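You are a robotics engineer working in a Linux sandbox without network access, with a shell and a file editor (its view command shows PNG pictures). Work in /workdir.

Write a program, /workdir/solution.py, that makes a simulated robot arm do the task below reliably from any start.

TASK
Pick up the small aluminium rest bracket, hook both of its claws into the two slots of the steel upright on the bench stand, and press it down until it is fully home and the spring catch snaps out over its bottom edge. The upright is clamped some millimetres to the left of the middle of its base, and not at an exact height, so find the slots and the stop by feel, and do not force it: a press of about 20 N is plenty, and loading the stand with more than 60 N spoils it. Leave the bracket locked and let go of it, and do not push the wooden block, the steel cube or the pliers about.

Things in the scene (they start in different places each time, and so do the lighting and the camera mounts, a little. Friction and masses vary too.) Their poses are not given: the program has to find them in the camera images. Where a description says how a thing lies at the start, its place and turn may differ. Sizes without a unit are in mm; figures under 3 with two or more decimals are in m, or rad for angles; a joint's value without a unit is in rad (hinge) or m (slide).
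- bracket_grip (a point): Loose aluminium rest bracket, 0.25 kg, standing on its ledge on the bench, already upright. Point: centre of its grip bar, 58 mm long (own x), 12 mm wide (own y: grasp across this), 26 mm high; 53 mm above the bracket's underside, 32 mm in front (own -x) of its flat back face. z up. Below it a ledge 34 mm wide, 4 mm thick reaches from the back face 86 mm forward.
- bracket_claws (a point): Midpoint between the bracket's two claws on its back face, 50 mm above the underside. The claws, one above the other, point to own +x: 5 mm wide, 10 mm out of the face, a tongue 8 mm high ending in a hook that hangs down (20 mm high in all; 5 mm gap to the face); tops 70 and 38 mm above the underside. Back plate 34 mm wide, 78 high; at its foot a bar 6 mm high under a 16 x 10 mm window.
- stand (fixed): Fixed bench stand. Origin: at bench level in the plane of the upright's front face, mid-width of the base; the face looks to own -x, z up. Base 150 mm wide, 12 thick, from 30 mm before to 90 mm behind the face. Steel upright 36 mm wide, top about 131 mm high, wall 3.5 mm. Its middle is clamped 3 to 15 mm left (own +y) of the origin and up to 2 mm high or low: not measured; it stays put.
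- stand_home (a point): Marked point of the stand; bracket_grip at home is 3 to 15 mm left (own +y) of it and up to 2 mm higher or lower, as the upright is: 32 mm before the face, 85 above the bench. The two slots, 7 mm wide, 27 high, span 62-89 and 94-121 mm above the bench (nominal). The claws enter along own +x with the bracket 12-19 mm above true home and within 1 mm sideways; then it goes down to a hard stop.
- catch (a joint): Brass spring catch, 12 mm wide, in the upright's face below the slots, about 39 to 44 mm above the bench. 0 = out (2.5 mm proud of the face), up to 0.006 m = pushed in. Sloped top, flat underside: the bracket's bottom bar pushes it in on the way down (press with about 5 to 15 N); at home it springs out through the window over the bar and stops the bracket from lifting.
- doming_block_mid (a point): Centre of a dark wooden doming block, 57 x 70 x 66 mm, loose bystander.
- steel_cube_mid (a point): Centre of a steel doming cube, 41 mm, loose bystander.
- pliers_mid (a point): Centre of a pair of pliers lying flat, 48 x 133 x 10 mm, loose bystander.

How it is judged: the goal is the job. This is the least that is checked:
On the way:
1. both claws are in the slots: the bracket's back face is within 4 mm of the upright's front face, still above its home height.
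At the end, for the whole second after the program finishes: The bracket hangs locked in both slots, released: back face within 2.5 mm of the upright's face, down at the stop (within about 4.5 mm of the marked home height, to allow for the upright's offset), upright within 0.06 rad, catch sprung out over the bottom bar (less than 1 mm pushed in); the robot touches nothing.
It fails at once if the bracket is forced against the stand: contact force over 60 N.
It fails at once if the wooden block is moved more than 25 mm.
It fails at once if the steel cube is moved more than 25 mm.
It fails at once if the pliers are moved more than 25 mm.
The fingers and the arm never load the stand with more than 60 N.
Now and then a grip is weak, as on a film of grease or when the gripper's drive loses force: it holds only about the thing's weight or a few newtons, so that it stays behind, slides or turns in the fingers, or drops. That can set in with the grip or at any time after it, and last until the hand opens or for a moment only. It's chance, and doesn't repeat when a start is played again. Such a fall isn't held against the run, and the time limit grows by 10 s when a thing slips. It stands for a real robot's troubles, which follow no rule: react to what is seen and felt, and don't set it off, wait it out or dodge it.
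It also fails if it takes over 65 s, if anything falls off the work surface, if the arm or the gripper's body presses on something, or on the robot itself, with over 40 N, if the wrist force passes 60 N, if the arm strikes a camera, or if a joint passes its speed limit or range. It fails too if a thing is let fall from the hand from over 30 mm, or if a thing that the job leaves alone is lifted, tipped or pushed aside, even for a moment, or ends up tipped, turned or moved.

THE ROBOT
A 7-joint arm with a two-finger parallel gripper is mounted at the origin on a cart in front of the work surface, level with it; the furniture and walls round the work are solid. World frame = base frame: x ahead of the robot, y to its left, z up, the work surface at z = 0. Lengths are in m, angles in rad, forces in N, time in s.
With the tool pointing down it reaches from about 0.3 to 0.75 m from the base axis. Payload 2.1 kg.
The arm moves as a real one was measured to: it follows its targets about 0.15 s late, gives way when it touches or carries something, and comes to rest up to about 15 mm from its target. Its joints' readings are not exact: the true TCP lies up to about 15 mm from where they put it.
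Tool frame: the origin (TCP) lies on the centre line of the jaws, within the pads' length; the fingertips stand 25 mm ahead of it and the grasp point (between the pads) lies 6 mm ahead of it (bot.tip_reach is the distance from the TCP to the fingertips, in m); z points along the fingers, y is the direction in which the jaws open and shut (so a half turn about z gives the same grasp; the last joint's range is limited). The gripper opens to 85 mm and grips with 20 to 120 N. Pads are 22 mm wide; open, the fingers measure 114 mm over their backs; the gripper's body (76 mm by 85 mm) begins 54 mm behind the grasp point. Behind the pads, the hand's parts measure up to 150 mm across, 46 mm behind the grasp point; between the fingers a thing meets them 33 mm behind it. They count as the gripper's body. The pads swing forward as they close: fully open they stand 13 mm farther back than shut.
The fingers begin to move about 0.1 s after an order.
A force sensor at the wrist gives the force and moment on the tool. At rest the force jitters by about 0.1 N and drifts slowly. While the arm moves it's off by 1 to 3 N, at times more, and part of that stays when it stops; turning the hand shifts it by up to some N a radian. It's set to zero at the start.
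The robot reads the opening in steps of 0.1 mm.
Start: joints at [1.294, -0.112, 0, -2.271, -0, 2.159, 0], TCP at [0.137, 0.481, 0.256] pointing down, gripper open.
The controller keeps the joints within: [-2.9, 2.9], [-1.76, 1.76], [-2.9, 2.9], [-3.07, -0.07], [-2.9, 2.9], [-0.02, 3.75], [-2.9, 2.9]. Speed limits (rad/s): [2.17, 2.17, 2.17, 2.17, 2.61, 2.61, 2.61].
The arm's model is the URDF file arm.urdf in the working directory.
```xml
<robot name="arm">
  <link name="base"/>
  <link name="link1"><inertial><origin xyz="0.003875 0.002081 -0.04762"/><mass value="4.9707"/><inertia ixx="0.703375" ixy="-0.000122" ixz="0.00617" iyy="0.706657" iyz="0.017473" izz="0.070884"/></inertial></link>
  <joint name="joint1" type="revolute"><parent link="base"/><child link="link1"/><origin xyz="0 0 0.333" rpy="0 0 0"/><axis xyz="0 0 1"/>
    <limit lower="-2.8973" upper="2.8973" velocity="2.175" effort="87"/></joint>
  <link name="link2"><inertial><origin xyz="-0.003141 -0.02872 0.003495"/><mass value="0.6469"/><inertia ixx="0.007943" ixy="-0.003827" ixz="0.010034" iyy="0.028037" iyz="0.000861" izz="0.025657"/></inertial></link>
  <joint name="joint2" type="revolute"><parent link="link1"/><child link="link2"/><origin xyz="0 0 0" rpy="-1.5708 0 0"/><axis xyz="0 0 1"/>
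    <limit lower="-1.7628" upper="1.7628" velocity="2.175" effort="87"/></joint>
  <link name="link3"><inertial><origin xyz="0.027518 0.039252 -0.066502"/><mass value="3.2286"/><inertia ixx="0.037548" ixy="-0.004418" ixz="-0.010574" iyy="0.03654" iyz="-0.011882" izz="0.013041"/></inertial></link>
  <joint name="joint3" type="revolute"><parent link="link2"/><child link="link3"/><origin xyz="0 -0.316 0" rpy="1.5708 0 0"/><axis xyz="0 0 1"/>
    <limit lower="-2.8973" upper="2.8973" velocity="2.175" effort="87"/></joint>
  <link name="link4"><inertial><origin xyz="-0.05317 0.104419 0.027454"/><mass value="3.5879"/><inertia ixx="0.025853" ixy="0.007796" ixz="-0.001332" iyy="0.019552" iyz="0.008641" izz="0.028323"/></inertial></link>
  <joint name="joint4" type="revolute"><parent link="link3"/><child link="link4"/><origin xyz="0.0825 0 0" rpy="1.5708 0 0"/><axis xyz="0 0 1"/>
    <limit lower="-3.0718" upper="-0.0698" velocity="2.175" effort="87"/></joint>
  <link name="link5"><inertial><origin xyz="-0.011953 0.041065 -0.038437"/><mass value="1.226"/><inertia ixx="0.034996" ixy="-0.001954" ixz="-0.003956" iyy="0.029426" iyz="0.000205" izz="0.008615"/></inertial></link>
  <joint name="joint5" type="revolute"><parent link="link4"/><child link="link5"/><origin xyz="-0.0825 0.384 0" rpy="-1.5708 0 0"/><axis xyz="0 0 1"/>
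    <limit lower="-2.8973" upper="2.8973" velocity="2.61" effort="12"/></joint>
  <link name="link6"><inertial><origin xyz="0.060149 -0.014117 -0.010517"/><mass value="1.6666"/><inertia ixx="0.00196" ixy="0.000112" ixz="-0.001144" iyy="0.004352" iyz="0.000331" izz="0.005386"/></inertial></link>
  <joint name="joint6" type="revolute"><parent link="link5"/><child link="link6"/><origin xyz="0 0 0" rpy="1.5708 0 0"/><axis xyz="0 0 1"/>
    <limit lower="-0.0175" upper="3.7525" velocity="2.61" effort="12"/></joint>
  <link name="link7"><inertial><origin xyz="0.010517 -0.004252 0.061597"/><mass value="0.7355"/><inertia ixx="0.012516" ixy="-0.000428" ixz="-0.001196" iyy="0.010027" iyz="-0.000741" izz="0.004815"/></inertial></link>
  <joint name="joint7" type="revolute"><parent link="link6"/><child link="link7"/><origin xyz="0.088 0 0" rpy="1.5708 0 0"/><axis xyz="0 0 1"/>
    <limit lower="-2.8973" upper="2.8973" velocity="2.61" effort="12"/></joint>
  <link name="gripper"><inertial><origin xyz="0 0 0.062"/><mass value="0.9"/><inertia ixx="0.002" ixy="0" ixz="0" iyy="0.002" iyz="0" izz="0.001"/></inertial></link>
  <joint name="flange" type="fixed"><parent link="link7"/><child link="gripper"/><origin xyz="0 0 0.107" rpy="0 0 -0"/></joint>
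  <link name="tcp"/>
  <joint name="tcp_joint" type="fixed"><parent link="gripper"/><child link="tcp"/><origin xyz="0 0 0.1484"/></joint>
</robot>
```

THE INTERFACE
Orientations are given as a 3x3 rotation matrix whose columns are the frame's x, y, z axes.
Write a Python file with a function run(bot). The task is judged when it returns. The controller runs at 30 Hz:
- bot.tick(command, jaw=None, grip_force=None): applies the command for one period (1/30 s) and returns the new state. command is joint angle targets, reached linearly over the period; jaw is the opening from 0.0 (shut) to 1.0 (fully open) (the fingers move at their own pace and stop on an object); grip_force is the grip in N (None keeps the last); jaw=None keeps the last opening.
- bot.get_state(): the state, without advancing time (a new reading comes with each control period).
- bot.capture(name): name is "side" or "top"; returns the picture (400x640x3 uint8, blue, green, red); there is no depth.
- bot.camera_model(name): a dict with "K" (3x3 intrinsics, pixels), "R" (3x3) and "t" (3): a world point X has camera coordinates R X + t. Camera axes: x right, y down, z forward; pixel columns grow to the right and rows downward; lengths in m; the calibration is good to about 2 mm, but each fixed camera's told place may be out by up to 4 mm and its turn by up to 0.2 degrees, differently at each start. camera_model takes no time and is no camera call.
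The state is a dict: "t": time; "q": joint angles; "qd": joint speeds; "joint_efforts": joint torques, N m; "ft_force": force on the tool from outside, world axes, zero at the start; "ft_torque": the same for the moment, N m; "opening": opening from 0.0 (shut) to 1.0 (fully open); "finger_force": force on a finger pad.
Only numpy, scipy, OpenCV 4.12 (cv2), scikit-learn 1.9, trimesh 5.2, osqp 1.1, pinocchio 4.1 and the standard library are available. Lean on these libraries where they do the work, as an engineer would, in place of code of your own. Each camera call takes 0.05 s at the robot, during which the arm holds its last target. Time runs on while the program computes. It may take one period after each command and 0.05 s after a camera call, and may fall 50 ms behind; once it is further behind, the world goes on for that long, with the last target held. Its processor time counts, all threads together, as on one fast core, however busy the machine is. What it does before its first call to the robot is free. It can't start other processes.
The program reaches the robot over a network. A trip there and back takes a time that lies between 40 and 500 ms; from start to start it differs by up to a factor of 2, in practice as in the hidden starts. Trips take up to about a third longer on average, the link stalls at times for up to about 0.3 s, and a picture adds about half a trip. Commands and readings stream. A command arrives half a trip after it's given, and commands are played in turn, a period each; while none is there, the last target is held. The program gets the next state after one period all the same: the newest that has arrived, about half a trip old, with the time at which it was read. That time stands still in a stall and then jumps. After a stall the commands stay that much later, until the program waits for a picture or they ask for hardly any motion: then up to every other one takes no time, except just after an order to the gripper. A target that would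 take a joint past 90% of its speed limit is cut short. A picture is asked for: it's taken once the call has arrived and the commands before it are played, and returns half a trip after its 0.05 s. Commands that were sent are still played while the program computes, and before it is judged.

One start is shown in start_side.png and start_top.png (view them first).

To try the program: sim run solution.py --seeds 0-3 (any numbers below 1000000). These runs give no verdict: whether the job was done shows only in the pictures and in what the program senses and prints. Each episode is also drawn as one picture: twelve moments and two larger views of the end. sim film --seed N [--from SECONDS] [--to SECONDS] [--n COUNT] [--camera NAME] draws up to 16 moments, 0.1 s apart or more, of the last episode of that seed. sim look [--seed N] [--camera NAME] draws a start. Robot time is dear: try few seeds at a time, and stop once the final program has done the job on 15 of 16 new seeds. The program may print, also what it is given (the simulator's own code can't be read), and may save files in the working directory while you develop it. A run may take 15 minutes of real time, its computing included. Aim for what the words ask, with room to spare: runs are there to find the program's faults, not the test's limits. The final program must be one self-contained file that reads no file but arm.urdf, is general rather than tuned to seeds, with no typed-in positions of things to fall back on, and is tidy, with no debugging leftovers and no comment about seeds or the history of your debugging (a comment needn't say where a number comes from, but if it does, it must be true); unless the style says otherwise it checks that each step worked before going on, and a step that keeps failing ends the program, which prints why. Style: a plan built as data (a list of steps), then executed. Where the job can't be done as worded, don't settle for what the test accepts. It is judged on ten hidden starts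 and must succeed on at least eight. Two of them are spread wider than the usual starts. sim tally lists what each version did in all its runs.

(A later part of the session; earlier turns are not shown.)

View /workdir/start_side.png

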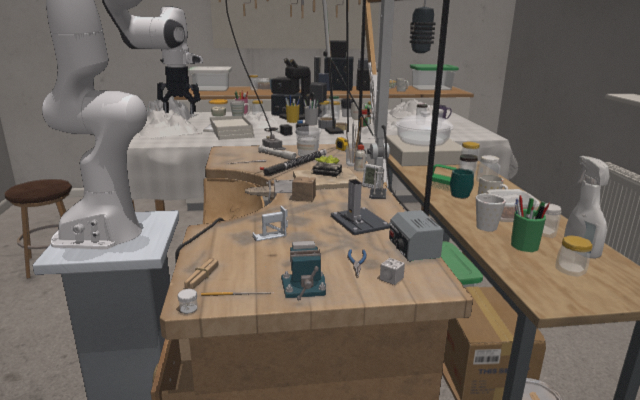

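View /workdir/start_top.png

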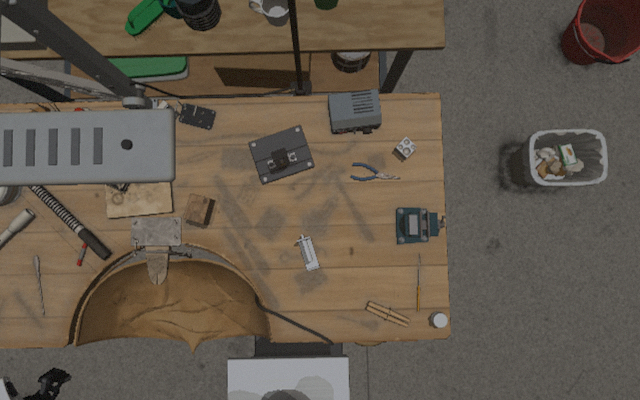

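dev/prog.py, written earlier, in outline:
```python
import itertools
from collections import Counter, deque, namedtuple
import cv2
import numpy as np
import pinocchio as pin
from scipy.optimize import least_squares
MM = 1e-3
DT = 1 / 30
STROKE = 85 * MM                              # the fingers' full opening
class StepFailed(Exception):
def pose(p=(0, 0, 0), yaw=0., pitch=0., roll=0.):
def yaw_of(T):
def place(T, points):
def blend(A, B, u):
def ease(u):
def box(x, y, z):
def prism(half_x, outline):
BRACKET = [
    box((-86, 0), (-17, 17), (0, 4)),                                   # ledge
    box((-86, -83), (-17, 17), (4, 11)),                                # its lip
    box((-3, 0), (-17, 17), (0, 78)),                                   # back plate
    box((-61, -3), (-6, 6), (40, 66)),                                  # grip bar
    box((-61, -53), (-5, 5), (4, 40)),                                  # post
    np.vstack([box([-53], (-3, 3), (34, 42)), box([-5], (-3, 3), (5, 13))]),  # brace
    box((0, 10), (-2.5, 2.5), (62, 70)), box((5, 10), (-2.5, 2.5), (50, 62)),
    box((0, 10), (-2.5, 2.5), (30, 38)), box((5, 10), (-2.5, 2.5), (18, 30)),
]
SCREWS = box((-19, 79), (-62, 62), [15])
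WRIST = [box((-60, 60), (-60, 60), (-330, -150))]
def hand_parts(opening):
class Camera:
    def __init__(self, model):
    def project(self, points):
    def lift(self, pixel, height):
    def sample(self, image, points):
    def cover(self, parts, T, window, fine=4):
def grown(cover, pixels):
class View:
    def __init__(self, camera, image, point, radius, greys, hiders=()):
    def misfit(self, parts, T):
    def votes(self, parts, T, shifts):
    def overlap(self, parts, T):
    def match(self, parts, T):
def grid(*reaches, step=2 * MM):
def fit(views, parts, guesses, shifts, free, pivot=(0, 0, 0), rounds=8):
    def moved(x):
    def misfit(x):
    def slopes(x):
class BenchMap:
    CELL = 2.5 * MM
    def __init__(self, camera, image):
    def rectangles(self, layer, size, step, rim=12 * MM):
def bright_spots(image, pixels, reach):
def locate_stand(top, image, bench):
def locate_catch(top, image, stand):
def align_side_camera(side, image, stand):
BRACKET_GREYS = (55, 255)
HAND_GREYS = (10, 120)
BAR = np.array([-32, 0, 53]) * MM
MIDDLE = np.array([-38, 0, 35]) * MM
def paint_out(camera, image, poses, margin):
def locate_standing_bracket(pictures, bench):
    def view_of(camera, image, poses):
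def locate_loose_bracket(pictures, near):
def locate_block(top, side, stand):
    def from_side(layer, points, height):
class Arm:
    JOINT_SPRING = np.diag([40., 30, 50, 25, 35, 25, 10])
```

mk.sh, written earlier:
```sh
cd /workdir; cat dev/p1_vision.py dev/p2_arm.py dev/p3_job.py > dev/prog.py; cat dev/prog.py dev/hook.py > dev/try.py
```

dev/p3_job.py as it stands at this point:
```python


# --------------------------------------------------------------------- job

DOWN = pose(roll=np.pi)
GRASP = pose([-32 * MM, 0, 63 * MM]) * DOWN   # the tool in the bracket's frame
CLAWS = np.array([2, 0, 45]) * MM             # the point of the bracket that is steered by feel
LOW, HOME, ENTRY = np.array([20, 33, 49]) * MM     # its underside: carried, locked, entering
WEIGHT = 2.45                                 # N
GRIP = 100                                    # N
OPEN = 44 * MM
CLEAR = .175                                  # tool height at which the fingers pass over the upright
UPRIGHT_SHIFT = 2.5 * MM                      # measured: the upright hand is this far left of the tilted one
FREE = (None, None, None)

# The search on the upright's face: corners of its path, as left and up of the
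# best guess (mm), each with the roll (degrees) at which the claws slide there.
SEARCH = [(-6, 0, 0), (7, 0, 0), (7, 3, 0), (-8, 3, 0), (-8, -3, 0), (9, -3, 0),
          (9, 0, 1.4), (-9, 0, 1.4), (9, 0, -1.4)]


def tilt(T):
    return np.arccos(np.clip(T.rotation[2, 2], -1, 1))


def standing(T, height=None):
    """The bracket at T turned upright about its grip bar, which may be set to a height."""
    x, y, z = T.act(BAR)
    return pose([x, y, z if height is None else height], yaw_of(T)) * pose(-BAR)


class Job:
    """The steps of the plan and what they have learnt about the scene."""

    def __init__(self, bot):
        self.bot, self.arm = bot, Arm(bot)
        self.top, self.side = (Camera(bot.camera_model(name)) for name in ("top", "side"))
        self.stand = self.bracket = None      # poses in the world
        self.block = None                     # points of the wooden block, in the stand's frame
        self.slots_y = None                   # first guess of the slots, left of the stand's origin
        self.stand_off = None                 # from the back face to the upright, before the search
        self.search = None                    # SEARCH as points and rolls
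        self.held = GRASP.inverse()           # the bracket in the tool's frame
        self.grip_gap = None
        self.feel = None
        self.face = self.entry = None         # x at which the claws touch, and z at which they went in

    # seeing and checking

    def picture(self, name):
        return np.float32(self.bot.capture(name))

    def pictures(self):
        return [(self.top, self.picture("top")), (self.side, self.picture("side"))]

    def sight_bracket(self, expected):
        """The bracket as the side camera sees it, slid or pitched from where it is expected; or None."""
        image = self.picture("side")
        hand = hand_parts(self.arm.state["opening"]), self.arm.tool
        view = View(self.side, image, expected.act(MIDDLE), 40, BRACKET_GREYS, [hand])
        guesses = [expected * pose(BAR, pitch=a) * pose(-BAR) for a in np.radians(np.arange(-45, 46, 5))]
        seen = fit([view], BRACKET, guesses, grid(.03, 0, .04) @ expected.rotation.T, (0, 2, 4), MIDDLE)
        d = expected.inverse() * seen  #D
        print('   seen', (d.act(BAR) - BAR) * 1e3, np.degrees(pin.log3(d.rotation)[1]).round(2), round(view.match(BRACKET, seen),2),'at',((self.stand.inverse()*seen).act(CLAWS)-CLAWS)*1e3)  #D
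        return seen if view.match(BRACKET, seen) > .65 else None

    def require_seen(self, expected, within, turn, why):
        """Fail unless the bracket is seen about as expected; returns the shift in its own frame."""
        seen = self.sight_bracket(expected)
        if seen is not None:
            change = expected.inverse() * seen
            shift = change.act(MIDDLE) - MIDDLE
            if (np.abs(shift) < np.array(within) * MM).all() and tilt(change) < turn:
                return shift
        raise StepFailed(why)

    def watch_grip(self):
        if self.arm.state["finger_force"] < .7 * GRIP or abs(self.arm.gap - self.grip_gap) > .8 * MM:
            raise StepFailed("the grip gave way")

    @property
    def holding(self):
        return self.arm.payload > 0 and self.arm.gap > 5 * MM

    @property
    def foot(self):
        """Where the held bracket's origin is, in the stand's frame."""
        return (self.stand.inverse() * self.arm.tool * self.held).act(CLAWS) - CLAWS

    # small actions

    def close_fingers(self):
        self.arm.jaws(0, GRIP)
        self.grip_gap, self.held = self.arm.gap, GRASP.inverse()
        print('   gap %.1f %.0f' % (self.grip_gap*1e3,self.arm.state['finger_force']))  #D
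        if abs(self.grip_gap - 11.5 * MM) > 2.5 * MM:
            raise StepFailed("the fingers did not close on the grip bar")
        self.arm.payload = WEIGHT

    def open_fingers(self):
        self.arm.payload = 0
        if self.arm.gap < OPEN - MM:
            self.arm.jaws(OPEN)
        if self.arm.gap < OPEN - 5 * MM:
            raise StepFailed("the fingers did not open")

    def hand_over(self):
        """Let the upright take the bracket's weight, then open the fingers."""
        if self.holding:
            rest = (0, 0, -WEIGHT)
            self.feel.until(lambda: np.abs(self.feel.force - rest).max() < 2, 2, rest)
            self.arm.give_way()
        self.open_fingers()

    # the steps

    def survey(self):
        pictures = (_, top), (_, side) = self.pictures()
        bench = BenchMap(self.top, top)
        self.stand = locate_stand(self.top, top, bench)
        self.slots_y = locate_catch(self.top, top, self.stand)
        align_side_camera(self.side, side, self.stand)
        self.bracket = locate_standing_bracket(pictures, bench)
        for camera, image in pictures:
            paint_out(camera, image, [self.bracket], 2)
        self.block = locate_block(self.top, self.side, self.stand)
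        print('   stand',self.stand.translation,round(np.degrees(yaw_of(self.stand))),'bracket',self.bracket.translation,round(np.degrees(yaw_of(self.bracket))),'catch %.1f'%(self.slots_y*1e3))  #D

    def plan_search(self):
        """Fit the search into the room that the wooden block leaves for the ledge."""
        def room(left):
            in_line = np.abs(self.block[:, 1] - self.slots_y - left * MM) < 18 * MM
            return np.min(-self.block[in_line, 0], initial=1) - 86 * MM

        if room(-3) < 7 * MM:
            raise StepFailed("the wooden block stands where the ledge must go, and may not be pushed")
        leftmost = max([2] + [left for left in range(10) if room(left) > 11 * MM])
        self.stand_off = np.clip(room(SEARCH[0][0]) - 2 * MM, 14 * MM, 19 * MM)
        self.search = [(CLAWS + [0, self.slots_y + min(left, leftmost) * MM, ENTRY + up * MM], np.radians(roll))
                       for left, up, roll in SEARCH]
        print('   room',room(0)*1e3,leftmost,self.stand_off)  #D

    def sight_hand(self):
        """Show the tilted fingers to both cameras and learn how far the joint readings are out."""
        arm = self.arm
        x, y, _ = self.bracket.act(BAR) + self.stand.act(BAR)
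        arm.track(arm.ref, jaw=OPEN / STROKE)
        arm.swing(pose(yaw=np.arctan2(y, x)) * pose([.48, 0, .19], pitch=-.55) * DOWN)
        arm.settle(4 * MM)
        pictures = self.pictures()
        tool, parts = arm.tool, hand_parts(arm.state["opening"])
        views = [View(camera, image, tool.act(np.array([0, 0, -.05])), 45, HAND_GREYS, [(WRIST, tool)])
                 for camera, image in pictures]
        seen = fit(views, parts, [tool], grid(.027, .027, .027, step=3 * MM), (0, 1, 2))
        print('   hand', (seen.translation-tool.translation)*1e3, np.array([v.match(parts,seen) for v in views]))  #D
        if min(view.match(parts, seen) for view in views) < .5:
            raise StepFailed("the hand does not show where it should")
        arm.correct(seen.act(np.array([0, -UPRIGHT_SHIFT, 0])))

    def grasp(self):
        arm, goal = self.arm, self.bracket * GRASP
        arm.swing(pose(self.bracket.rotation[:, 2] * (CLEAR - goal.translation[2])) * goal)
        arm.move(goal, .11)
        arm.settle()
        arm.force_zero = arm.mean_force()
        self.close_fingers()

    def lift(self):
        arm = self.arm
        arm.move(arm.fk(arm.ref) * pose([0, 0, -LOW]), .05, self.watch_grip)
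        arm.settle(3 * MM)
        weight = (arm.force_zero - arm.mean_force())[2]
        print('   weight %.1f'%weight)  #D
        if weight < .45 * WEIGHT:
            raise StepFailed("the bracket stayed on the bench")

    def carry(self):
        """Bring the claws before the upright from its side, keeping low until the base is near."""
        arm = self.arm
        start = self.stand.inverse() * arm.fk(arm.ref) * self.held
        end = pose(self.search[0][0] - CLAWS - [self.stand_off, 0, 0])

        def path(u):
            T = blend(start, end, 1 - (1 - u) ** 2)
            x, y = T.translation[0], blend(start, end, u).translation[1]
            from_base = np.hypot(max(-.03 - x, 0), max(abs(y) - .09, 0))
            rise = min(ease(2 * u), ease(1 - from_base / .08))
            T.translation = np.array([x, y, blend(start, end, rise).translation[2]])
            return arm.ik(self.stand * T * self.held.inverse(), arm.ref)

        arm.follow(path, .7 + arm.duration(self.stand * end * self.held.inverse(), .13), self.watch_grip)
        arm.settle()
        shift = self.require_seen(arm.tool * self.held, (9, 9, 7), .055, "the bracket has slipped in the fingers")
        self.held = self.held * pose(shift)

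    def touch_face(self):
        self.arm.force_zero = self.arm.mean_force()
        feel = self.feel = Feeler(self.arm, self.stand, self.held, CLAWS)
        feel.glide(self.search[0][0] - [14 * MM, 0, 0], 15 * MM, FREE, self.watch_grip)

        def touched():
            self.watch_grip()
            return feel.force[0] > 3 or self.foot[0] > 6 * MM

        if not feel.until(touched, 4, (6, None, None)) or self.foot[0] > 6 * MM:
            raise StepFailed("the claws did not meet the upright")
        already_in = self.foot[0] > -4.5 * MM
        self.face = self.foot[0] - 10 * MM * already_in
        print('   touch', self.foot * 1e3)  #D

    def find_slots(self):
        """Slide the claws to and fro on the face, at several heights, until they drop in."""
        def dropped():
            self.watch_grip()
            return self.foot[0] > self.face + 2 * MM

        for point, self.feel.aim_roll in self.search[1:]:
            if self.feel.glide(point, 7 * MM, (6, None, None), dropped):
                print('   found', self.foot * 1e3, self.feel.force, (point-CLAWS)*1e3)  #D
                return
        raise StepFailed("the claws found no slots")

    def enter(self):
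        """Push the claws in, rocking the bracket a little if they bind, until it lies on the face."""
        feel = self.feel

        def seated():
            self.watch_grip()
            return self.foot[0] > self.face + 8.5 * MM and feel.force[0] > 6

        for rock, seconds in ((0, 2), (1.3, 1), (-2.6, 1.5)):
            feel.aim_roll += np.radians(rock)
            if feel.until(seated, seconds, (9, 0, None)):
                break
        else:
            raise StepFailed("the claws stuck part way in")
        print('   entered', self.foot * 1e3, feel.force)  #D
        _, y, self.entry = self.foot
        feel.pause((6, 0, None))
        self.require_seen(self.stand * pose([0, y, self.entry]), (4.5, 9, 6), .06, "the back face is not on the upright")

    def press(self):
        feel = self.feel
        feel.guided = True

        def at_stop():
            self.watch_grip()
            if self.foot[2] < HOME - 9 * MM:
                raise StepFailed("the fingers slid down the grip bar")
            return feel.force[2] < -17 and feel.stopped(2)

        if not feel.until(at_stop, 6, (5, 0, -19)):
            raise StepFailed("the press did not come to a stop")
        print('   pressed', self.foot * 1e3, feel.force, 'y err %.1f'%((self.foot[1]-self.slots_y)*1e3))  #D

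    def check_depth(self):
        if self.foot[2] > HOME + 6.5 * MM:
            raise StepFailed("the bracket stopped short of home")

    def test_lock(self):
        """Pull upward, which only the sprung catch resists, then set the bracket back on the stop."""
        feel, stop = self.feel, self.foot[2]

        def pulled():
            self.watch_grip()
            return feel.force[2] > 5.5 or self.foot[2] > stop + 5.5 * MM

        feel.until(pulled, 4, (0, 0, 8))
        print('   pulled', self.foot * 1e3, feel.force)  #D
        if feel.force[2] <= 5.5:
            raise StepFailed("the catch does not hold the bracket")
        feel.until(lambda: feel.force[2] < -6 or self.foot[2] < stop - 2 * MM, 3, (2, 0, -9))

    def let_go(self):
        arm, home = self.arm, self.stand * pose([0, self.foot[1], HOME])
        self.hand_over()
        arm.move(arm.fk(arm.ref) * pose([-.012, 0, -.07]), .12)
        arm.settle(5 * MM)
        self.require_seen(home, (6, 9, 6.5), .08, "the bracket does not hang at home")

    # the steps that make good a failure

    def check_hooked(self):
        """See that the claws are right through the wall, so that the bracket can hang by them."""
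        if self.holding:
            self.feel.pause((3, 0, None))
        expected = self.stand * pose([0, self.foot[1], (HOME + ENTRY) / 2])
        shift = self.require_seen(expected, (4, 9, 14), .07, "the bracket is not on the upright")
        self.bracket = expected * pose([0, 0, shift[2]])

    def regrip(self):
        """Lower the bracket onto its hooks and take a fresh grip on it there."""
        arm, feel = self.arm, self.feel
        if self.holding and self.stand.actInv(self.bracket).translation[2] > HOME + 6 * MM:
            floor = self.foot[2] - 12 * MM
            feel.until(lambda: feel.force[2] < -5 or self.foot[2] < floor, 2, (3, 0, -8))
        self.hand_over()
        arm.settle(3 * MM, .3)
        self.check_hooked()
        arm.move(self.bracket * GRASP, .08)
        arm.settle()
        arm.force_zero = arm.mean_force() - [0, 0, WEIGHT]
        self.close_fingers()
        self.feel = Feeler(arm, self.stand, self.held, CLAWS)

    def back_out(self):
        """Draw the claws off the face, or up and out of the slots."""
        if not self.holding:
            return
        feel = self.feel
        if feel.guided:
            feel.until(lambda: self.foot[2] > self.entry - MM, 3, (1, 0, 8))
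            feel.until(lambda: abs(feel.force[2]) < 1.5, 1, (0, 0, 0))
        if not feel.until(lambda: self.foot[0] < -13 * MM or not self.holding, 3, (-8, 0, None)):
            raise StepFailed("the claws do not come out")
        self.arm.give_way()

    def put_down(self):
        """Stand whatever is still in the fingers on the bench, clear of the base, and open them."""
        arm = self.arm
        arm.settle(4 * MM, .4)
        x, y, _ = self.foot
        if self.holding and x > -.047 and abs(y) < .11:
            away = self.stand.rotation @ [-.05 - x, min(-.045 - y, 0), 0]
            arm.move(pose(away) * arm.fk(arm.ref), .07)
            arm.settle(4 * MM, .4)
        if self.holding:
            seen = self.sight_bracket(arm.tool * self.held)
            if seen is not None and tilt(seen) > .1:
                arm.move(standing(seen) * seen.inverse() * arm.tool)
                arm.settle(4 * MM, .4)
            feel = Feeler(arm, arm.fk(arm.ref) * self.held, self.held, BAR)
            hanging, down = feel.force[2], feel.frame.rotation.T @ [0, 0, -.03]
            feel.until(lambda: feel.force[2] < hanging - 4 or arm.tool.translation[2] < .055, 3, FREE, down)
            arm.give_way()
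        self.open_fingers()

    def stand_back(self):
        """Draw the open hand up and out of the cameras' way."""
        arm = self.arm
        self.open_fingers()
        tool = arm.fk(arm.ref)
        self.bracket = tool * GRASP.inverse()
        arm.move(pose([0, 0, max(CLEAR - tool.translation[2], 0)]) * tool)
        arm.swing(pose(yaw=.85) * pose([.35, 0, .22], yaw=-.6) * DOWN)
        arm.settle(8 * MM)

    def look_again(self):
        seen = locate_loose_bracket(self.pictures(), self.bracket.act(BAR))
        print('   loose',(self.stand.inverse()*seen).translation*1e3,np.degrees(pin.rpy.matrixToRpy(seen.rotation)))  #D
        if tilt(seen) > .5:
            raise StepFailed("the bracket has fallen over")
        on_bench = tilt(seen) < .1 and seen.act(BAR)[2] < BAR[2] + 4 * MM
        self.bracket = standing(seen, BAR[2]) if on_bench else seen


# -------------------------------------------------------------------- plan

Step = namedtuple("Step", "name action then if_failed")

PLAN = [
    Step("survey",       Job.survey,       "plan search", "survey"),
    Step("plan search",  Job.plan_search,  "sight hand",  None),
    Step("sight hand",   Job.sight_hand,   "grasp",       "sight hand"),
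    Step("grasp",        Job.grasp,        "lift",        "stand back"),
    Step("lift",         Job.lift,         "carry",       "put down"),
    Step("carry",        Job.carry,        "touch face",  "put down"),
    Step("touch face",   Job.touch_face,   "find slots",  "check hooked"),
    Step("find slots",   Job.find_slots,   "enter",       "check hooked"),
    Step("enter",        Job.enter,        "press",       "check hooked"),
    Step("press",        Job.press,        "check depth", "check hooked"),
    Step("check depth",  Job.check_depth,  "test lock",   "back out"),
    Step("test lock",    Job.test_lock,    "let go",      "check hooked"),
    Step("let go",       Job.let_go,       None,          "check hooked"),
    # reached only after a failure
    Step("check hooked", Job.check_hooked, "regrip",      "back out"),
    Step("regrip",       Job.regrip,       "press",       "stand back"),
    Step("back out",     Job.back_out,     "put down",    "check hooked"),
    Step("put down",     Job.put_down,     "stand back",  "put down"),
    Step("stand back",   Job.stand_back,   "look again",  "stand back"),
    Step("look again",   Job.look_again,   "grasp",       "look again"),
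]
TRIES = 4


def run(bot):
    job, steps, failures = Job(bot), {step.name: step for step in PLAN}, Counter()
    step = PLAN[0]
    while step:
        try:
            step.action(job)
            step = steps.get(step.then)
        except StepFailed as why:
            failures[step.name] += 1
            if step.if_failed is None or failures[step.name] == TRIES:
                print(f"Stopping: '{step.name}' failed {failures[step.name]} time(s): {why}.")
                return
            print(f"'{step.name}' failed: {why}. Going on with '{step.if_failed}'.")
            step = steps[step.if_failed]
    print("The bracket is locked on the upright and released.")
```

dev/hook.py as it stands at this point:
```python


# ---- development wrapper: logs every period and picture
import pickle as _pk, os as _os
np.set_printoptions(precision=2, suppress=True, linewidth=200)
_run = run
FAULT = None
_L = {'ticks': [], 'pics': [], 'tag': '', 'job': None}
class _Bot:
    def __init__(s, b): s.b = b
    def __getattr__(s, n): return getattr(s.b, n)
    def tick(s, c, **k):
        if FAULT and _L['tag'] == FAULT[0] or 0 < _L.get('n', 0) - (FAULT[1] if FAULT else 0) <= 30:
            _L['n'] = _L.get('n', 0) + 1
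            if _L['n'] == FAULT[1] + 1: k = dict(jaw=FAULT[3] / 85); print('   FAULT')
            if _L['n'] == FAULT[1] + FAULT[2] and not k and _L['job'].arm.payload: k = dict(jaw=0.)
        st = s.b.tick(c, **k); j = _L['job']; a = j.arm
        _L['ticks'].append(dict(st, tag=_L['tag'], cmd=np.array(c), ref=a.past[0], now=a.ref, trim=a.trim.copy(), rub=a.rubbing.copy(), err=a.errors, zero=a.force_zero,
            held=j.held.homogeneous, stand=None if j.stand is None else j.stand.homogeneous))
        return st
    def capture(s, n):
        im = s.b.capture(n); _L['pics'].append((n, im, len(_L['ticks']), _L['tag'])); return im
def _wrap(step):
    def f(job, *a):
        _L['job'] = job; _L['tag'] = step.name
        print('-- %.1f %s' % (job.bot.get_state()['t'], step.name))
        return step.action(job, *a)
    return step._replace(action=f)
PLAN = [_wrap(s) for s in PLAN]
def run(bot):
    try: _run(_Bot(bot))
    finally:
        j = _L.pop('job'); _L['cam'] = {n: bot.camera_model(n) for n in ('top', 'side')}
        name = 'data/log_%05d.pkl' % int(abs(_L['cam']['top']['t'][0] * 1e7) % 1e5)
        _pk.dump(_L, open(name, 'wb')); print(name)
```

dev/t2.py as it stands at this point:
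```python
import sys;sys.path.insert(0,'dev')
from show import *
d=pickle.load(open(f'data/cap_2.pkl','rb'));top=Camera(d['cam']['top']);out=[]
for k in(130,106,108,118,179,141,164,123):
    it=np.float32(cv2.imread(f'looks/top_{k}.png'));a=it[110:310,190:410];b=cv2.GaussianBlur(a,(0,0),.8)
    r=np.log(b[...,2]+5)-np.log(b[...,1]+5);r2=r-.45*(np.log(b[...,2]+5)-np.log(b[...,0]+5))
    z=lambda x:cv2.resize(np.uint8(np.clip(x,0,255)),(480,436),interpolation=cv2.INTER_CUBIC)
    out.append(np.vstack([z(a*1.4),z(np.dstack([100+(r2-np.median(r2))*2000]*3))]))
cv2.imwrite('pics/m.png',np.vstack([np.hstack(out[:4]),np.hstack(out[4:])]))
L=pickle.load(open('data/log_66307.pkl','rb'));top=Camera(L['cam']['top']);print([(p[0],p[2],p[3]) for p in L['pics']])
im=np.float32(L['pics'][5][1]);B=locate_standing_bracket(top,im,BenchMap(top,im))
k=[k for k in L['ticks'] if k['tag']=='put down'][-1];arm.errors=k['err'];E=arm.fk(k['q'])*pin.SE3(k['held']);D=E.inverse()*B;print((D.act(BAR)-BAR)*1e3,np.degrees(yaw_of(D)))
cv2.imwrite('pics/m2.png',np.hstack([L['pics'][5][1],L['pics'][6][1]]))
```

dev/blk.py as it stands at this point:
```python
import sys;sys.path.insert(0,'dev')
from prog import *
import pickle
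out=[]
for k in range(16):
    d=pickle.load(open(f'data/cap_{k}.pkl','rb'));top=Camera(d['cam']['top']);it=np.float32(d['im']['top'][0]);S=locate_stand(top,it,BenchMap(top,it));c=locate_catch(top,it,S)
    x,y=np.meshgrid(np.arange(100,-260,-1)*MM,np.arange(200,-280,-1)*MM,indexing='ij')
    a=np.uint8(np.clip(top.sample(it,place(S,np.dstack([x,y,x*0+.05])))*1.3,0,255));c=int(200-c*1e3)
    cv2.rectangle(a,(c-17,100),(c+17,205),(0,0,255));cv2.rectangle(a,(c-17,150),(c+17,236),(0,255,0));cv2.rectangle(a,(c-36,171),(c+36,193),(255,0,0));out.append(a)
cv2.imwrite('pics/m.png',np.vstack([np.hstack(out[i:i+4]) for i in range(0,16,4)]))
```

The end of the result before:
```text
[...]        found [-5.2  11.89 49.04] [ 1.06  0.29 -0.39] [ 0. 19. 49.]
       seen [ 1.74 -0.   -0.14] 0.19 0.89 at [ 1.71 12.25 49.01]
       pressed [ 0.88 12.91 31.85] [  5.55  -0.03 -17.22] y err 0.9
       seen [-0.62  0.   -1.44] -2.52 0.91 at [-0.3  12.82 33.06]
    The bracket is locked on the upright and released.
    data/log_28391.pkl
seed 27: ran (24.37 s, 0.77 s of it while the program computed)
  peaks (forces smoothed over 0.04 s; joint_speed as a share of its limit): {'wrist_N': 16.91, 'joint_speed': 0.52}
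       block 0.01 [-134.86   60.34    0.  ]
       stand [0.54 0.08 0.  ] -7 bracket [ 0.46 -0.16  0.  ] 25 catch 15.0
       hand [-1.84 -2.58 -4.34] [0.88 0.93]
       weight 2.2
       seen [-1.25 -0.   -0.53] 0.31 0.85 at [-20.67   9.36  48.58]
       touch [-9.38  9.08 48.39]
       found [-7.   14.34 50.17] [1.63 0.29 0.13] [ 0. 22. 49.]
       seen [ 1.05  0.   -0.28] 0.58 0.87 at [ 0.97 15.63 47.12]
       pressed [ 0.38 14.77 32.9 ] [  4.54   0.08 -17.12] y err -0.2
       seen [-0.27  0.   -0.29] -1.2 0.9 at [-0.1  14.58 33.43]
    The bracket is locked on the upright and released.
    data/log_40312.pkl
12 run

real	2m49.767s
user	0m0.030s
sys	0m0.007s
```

```bash
cd /workdir; python3 - <<'E'
s=open('dev/p3_job.py').read()
s=s.replace('''        return np.float32(self.bot.capture(name))
''','''        image = self.bot.capture(name)
        self.arm.state = self.bot.get_state()
        return np.float32(image)
''')
s=s.replace('''Job.regrip,       "press",       "stand back"),''','''Job.regrip,       "press",       "check hooked"),''')
s=s.replace("        self.face = self.entry = None         # x at which the claws touch, and z at which they went in\n","        self.face = None                      # the bracket's x with the claws on the upright's face\n        self.entry = ENTRY                    # its z when they went in\n")
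s=s.replace("hanging - 4 or","hanging - 5 or")
open('dev/p3_job.py','w').write(s)
s=open('dev/hook.py').read()
s=s.replace("        st = s.b.tick(c, **k);","""        if GREASE and _L['tag'] == GREASE[0]:
            _L['g'] = _L.get('g', 0) + 1
            if _L['g'] == GREASE[1]: k = dict(jaw=GREASE[2] / 85); _L['spoof'] = True; print('   GREASE')
        if k.get('jaw', 0) > .4: _L['spoof'] = False
        st = s.get(s.b.tick(c, **k));""").replace("FAULT = None","FAULT = None\nGREASE = None")
s=s.replace("    def tick(s, c","""    def get(s, st):
        if _L.get('spoof') and st['opening'] > .1: st = dict(st, true=(st['finger_force'], st['opening'] * 85), finger_force=99., opening=10.5 / 85)
        return st
    def get_state(s): return s.get(s.b.get_state())
    def tick(s, c""")
open('dev/hook.py','w').write(s)
E
sh dev/mk.sh; cat > dev/ct.py <<'E'
import sys;sys.path.insert(0,'dev')
from prog import *
import pickle
d=pickle.load(open(f'data/cap_2.pkl','rb'));top=Camera(d['cam']['top']);R=[]
for k in range(100,180):
    it=np.float32(cv2.imread(f'looks/top_{k}.png'));S=locate_stand(top,it,BenchMap(top,it));c=locate_catch(top,it,S)
    y, x = np.meshgrid(np.arange(-12, 30.1, .5) * MM, np.arange(-4, 2.1) * MM)
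    colour = top.sample(it, place(S, np.dstack([x, y, np.full_like(x, 42 * MM)])));b=(colour[..., 2] - colour[..., 0]).mean(0)
    sc=np.convolve(b, np.r_[[-1.] * 6, [.5] * 24, [-1.] * 6], "valid").max()/12
    gx,gy=np.meshgrid(np.arange(40,-20,-.4)*MM,np.arange(55,-40,-.4)*MM,indexing='ij')
    a=np.uint8(np.clip(top.sample(it,place(S,np.dstack([gx,gy,gx*0+.042])))*2.5,0,255));u=int((55-c*1e3)/.4);a[120:,u]=(0,0,255);cv2.putText(a,'%d %.1f'%(k,sc),(2,12),0,.45,(0,255,255));R.append((sc,k,a))
R.sort(key=lambda r:r[0]);print([round(r[0],1) for r in R])
cv2.imwrite('pics/m.png',np.vstack([np.hstack([r[2] for r in R[i:i+6]]) for i in(0,6,12)]))
E
python3 dev/ct.py
F="grep -v -e printed -e drawn -e ends -e gap -e pulled -e entered -e block -e ^1.run"
sed "s/^GREASE = None/GREASE = ('touch face', 2, 11.6)/" dev/try.py > dev/g1.py; sed "s/^GREASE = None/GREASE = ('press', 2, 11.6)/" dev/try.py > dev/g2.py
sim run dev/g1.py --seeds 106-106 > /tmp/a1 & sim run dev/g2.py --seeds 126-126 > /tmp/a2 & sim run dev/try.py --seeds 179-179 > /tmp/a3 & sim run dev/try.py --seeds 137-137 > /tmp/a4 & wait
sim run dev/try.py --seeds 141-141 > /tmp/a5 & sim run dev/try.py --seeds 156-156 > /tmp/a6 & sim run dev/try.py --seeds 116-116 > /tmp/a7 & sim run dev/try.py --seeds 118-118 > /tmp/a8 & wait
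cat /tmp/a[12] | $F; cat /tmp/a[3-8] | $F | grep -v -e '-- '; cat /tmp/a? | grep drawn
```

View /workdir/pics/m.png

```text
[np.float64(7.6), np.float64(8.1), np.float64(8.7), np.float64(9.1), np.float64(9.9), np.float64(10.0), np.float64(10.1), np.float64(10.2), np.float64(10.5), np.float64(10.8), np.float64(11.0), np.float64(11.2), np.float64(11.2), np.float64(11.3), np.float64(11.5), np.float64(11.7), np.float64(11.8), np.float64(11.8), np.float64(11.9), np.float64(12.1), np.float64(12.2), np.float64(12.2), np.float64(12.4), np.float64(12.4), np.float64(12.9), np.float64(13.0), np.float64(13.1), np.float64(13.3), np.float64(13.5), np.float64(13.5), np.float64(13.7), np.float64(13.9), np.float64(13.9), np.float64(15.0), np.float64(15.1), np.float64(15.2), np.float64(15.4), np.float64(15.4), np.float64(15.4), np.float64(15.4), np.float64(15.5), np.float64(15.6), np.float64(15.7), np.float64(15.7), np.float64(15.9), np.float64(16.0), np.float64(16.1), np.float64(16.1), np.float64(16.4), np.float64(16.6), np.float64(16.8), np.float64(17.0), np.float64(17.1), np.float64(17.9), np.float64(18.0), np.float64(18.2), np.float64(18.4), np.float64(18.4), np.float64(18.5), np.float64(18.9), np.float64(19.1), np.float64(19.4), np.float64(19.7), np.float64(19.8), np.float64(19.9), np.float64(21.1), np.float64(21.2), np.float64(21.4), np.float64(21.5), np.float64(23.0), np.float64(23.3), np.float64(23.7), np.float64(24.0), np.float64(24.0), np.float64(24.3), np.float64(25.0), np.float64(25.3), np.float64(25.6), np.float64(26.6), np.float64(38.6)]
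seed 106: ran (24.07 s, 0.72 s of it while the program computed)
  peaks (forces smoothed over 0.04 s; joint_speed as a share of its limit): {'wrist_N': 16.64, 'joint_speed': 0.52}
    -- 0.0 survey
       stand [0.69 0.01 0.  ] -1 bracket [ 0.52 -0.17  0.  ] -13 catch 14.0
    -- 0.8 plan search
       room 914.0 9 0.019
    -- 0.8 sight hand
       hand [-4.24 -3.95 -7.65] [0.83 0.91]
    -- 4.1 grasp
    -- 8.0 lift
       weight 2.8
    -- 9.2 carry
       seen [-2.42  0.    0.85] 0.56 0.93 at [-21.76   8.27  49.73]
    -- 12.4 touch face
       GREASE
       touch [-9.99  8.18 48.53]
    -- 13.9 find slots
       found [-7.54 11.9  49.27] [1.92 0.87 0.33] [ 0. 21. 49.]
    -- 14.6 enter
       seen [ 0.84 -0.   -0.44] 0.63 0.91 at [ 0.75 13.09 47.87]
    -- 15.9 press
       pressed [-0.39 13.04 32.15] [  5.19  -0.01 -17.09] y err -1.0
    -- 18.4 check depth
    -- 18.4 test lock
    -- 20.2 let go
       seen [-1.22 -0.   -1.21] -1.56 0.92 at [-1.01 13.04 32.72]
    The bracket is locked on the upright and released.
    data/log_73941.pkl
seed 126: ran (23.81 s, 0.72 s of it while the program computed)
  peaks (forces smoothed over 0.04 s; joint_speed as a share of its limit): {'wrist_N': 15.32, 'joint_speed': 0.51}
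    -- 0.0 survey
       stand [0.67 0.03 0.  ] 19 bracket [ 0.6  -0.02  0.  ] -22 catch 3.0
    -- 1.0 plan search
       room 914.0 9 0.019
    -- 1.0 sight hand
       hand [-1.71 -3.88 -5.18] [0.89 0.92]
    -- 3.6 grasp
    -- 8.7 lift
       weight 3.2
    -- 9.9 carry
       seen [-2.05  0.   -0.05] -0.37 0.9 at [-20.29  -1.35  49.66]
    -- 12.5 touch face
       touch [-11.51  -2.63  48.51]
    -- 13.7 find slots
       found [-9.32  0.97 47.92] [2.5  0.47 0.73] [ 0. 10. 49.]
    -- 14.5 enter
       seen [-1.61 -0.    0.52] -0.48 0.85 at [-1.54  2.22 50.23]
    -- 15.9 press
       GREASE
       pressed [-2.09  2.64 29.82] [  4.78   0.52 -17.04] y err -0.4
    -- 18.8 check depth
    -- 18.8 test lock
    -- 20.4 let go
       seen [-1.88 -0.   -1.71] 0.89 0.85 at [-2.    2.42 30.77]
    The bracket is locked on the upright and released.
    data/log_35664.pkl
seed 179: ran (23.69 s, 0.85 s of it while the program computed)
  peaks (forces smoothed over 0.04 s; joint_speed as a share of its limit): {'wrist_N': 16.17, 'joint_speed': 0.51}
       stand [0.63 0.13 0.  ] -15 bracket [ 0.53 -0.01  0.  ] 21 catch 11.5
       room 12.040154904364789 2 0.014
       hand [-0.64 -5.89 -5.23] [0.87 0.84]
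       weight 2.3
       seen [-2.08 -0.   -2.18] -0.02 0.9 at [-15.9    4.99  47.25]
       touch [-9.44  5.6  48.76]
       found [-7.34 11.13 49.79] [ 2.07 -0.48  2.82] [ 0.  13.5 49. ]
       seen [ 0.38  0.   -0.27] 0.08 0.89 at [ 0.37 12.28 48.19]
       pressed [ 0.31 12.38 29.44] [  4.81   0.38 -17.18] y err 0.9
       seen [-1.7  -0.   -3.57] -2.05 0.93 at [-1.43 12.46 30.65]
    The bracket is locked on the upright and released.
    data/log_89600.pkl
seed 137: ran (24.7 s, 0.69 s of it while the program computed)
  peaks (forces smoothed over 0.04 s; joint_speed as a share of its limit): {'wrist_N': 16.38, 'joint_speed': 0.53}
       stand [ 0.57 -0.01  0.  ] 5 bracket [ 0.6  -0.26  0.  ] -19 catch 8.0
       room 914.0 9 0.019
       hand [-8.93  2.07 -1.07] [0.85 0.79]
       weight 2.7
       seen [ 0.81 -0.    2.84] -0.54 0.86 at [-18.55   3.21  52.37]
       touch [-8.56  1.91 48.28]
       found [-5.56  8.21 49.51] [ 0.59 -0.08 -0.43] [ 0. 15. 49.]
       seen [ 1.73 -0.   -0.38] 0.21 0.85 at [ 1.71  8.58 48.28]
       pressed [ 1.03  8.95 32.88] [  5.07   0.01 -17.06] y err 1.0
       seen [-0.31  0.   -1.26] -2.54 0.87 at [ 0.01  8.86 33.25]
    The bracket is locked on the upright and released.
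    data/log_72196.pkl
seed 141: ran (24.0 s, 0.75 s of it while the program computed)
  peaks (forces smoothed over 0.04 s; joint_speed as a share of its limit): {'wrist_N': 16.21, 'joint_speed': 0.52}
       stand [0.52 0.08 0.  ] -13 bracket [ 0.58 -0.14  0.  ] 30 catch 9.0
       room 914.0 9 0.019
       hand [-6.29 -3.93 -3.03] [0.84 0.92]
       weight 2.4
       seen [-1.02  0.    1.26] 0.11 0.84 at [-20.58   2.66  50.95]
       touch [-9.23  2.96 48.48]
       found [-7.17  9.14 50.29] [1.08 0.09 0.37] [ 0. 16. 49.]
       seen [ 1.04 -0.   -0.17] 0.95 0.79 at [ 0.9  10.51 46.05]
       pressed [ 0.61  9.25 33.08] [  4.82   0.13 -17.14] y err 0.2
       seen [ 0.38 -0.   -1.15] -0.9 0.81 at [ 0.51  9.08 32.38]
    The bracket is locked on the upright and released.
    data/log_94938.pkl
seed 156: ran (24.37 s, 0.73 s of it while the program computed)
  peaks (forces smoothed over 0.04 s; joint_speed as a share of its limit): {'wrist_N': 16.09, 'joint_speed': 0.53}
       stand [ 0.53 -0.07  0.  ] -17 bracket [ 0.55 -0.24  0.  ] -38 catch 6.0
       room 914.0 9 0.019
       hand [-2.62 -5.17 -3.4 ] [0.85 0.92]
       weight 2.6
       seen [-0.1 -0.   1. ] 0.32 0.93 at [-19.18   1.22  50.01]
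       touch [-8.34  0.12 48.15]
       found [-6.32  6.89 50.1 ] [1.77 0.54 0.7 ] [ 0. 13. 49.]
       seen [ 1.97 -0.   -0.14] 0.98 0.89 at [ 1.83  7.9  47.3 ]
       pressed [ 1.26  7.83 33.26] [  5.09  -0.13 -17.09] y err 1.8
       seen [0.17 0.   0.1 ] -1.14 0.91 at [ 0.32  8.05 33.78]
    The bracket is locked on the upright and released.
    data/log_55421.pkl
seed 116: ran (24.24 s, 0.52 s of it while the program computed)
  peaks (forces smoothed over 0.04 s; joint_speed as a share of its limit): {'wrist_N': 16.22, 'joint_speed': 0.51}
       stand [0.53 0.13 0.  ] 18 bracket [ 0.47 -0.2   0.  ] -11 catch 9.0
       room 914.0 9 0.019
       hand [-5.26  1.55 -4.8 ] [0.79 0.92]
       weight 2.4
       seen [ 0.9  -0.   -0.75] 0.42 0.9 at [-18.28   3.13  47.72]
       touch [-8.55  3.03 48.81]
       found [-4.85  9.89 50.08] [0.36 0.26 0.08] [ 0. 16. 49.]
       seen [ 2.77  0.   -0.37] 1.01 0.88 at [ 2.63 10.76 47.55]
       pressed [ 1.03 11.04 31.84] [  4.81  -0.01 -17.16] y err 2.0
       seen [ 0.51  0.   -2.77] -1.64 0.88 at [ 0.72 11.15 31.21]
    The bracket is locked on the upright and released.
    data/log_76247.pkl
seed 118: ran (2.13 s, 0.6 s of it while the program computed)
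  peaks (forces smoothed over 0.04 s; joint_speed as a share of its limit): {'wrist_N': 0.04, 'joint_speed': 0.0}
       stand [0.62 0.15 0.  ] -12 bracket [ 0.52 -0.13  0.  ] 25 catch 8.5
    data/log_03676.pkl
seed 106 drawn, picture: /workdir/pics/film_58_106.png
seed 126 drawn, picture: /workdir/pics/film_59_126.png
seed 179 drawn, picture: /workdir/pics/film_57_179.png
seed 137 drawn, picture: /workdir/pics/film_56_137.png
seed 141 drawn, picture: /workdir/pics/film_62_141.png
seed 156 drawn, picture: /workdir/pics/film_63_156.png
seed 116 drawn, picture: /workdir/pics/film_61_116.png
```

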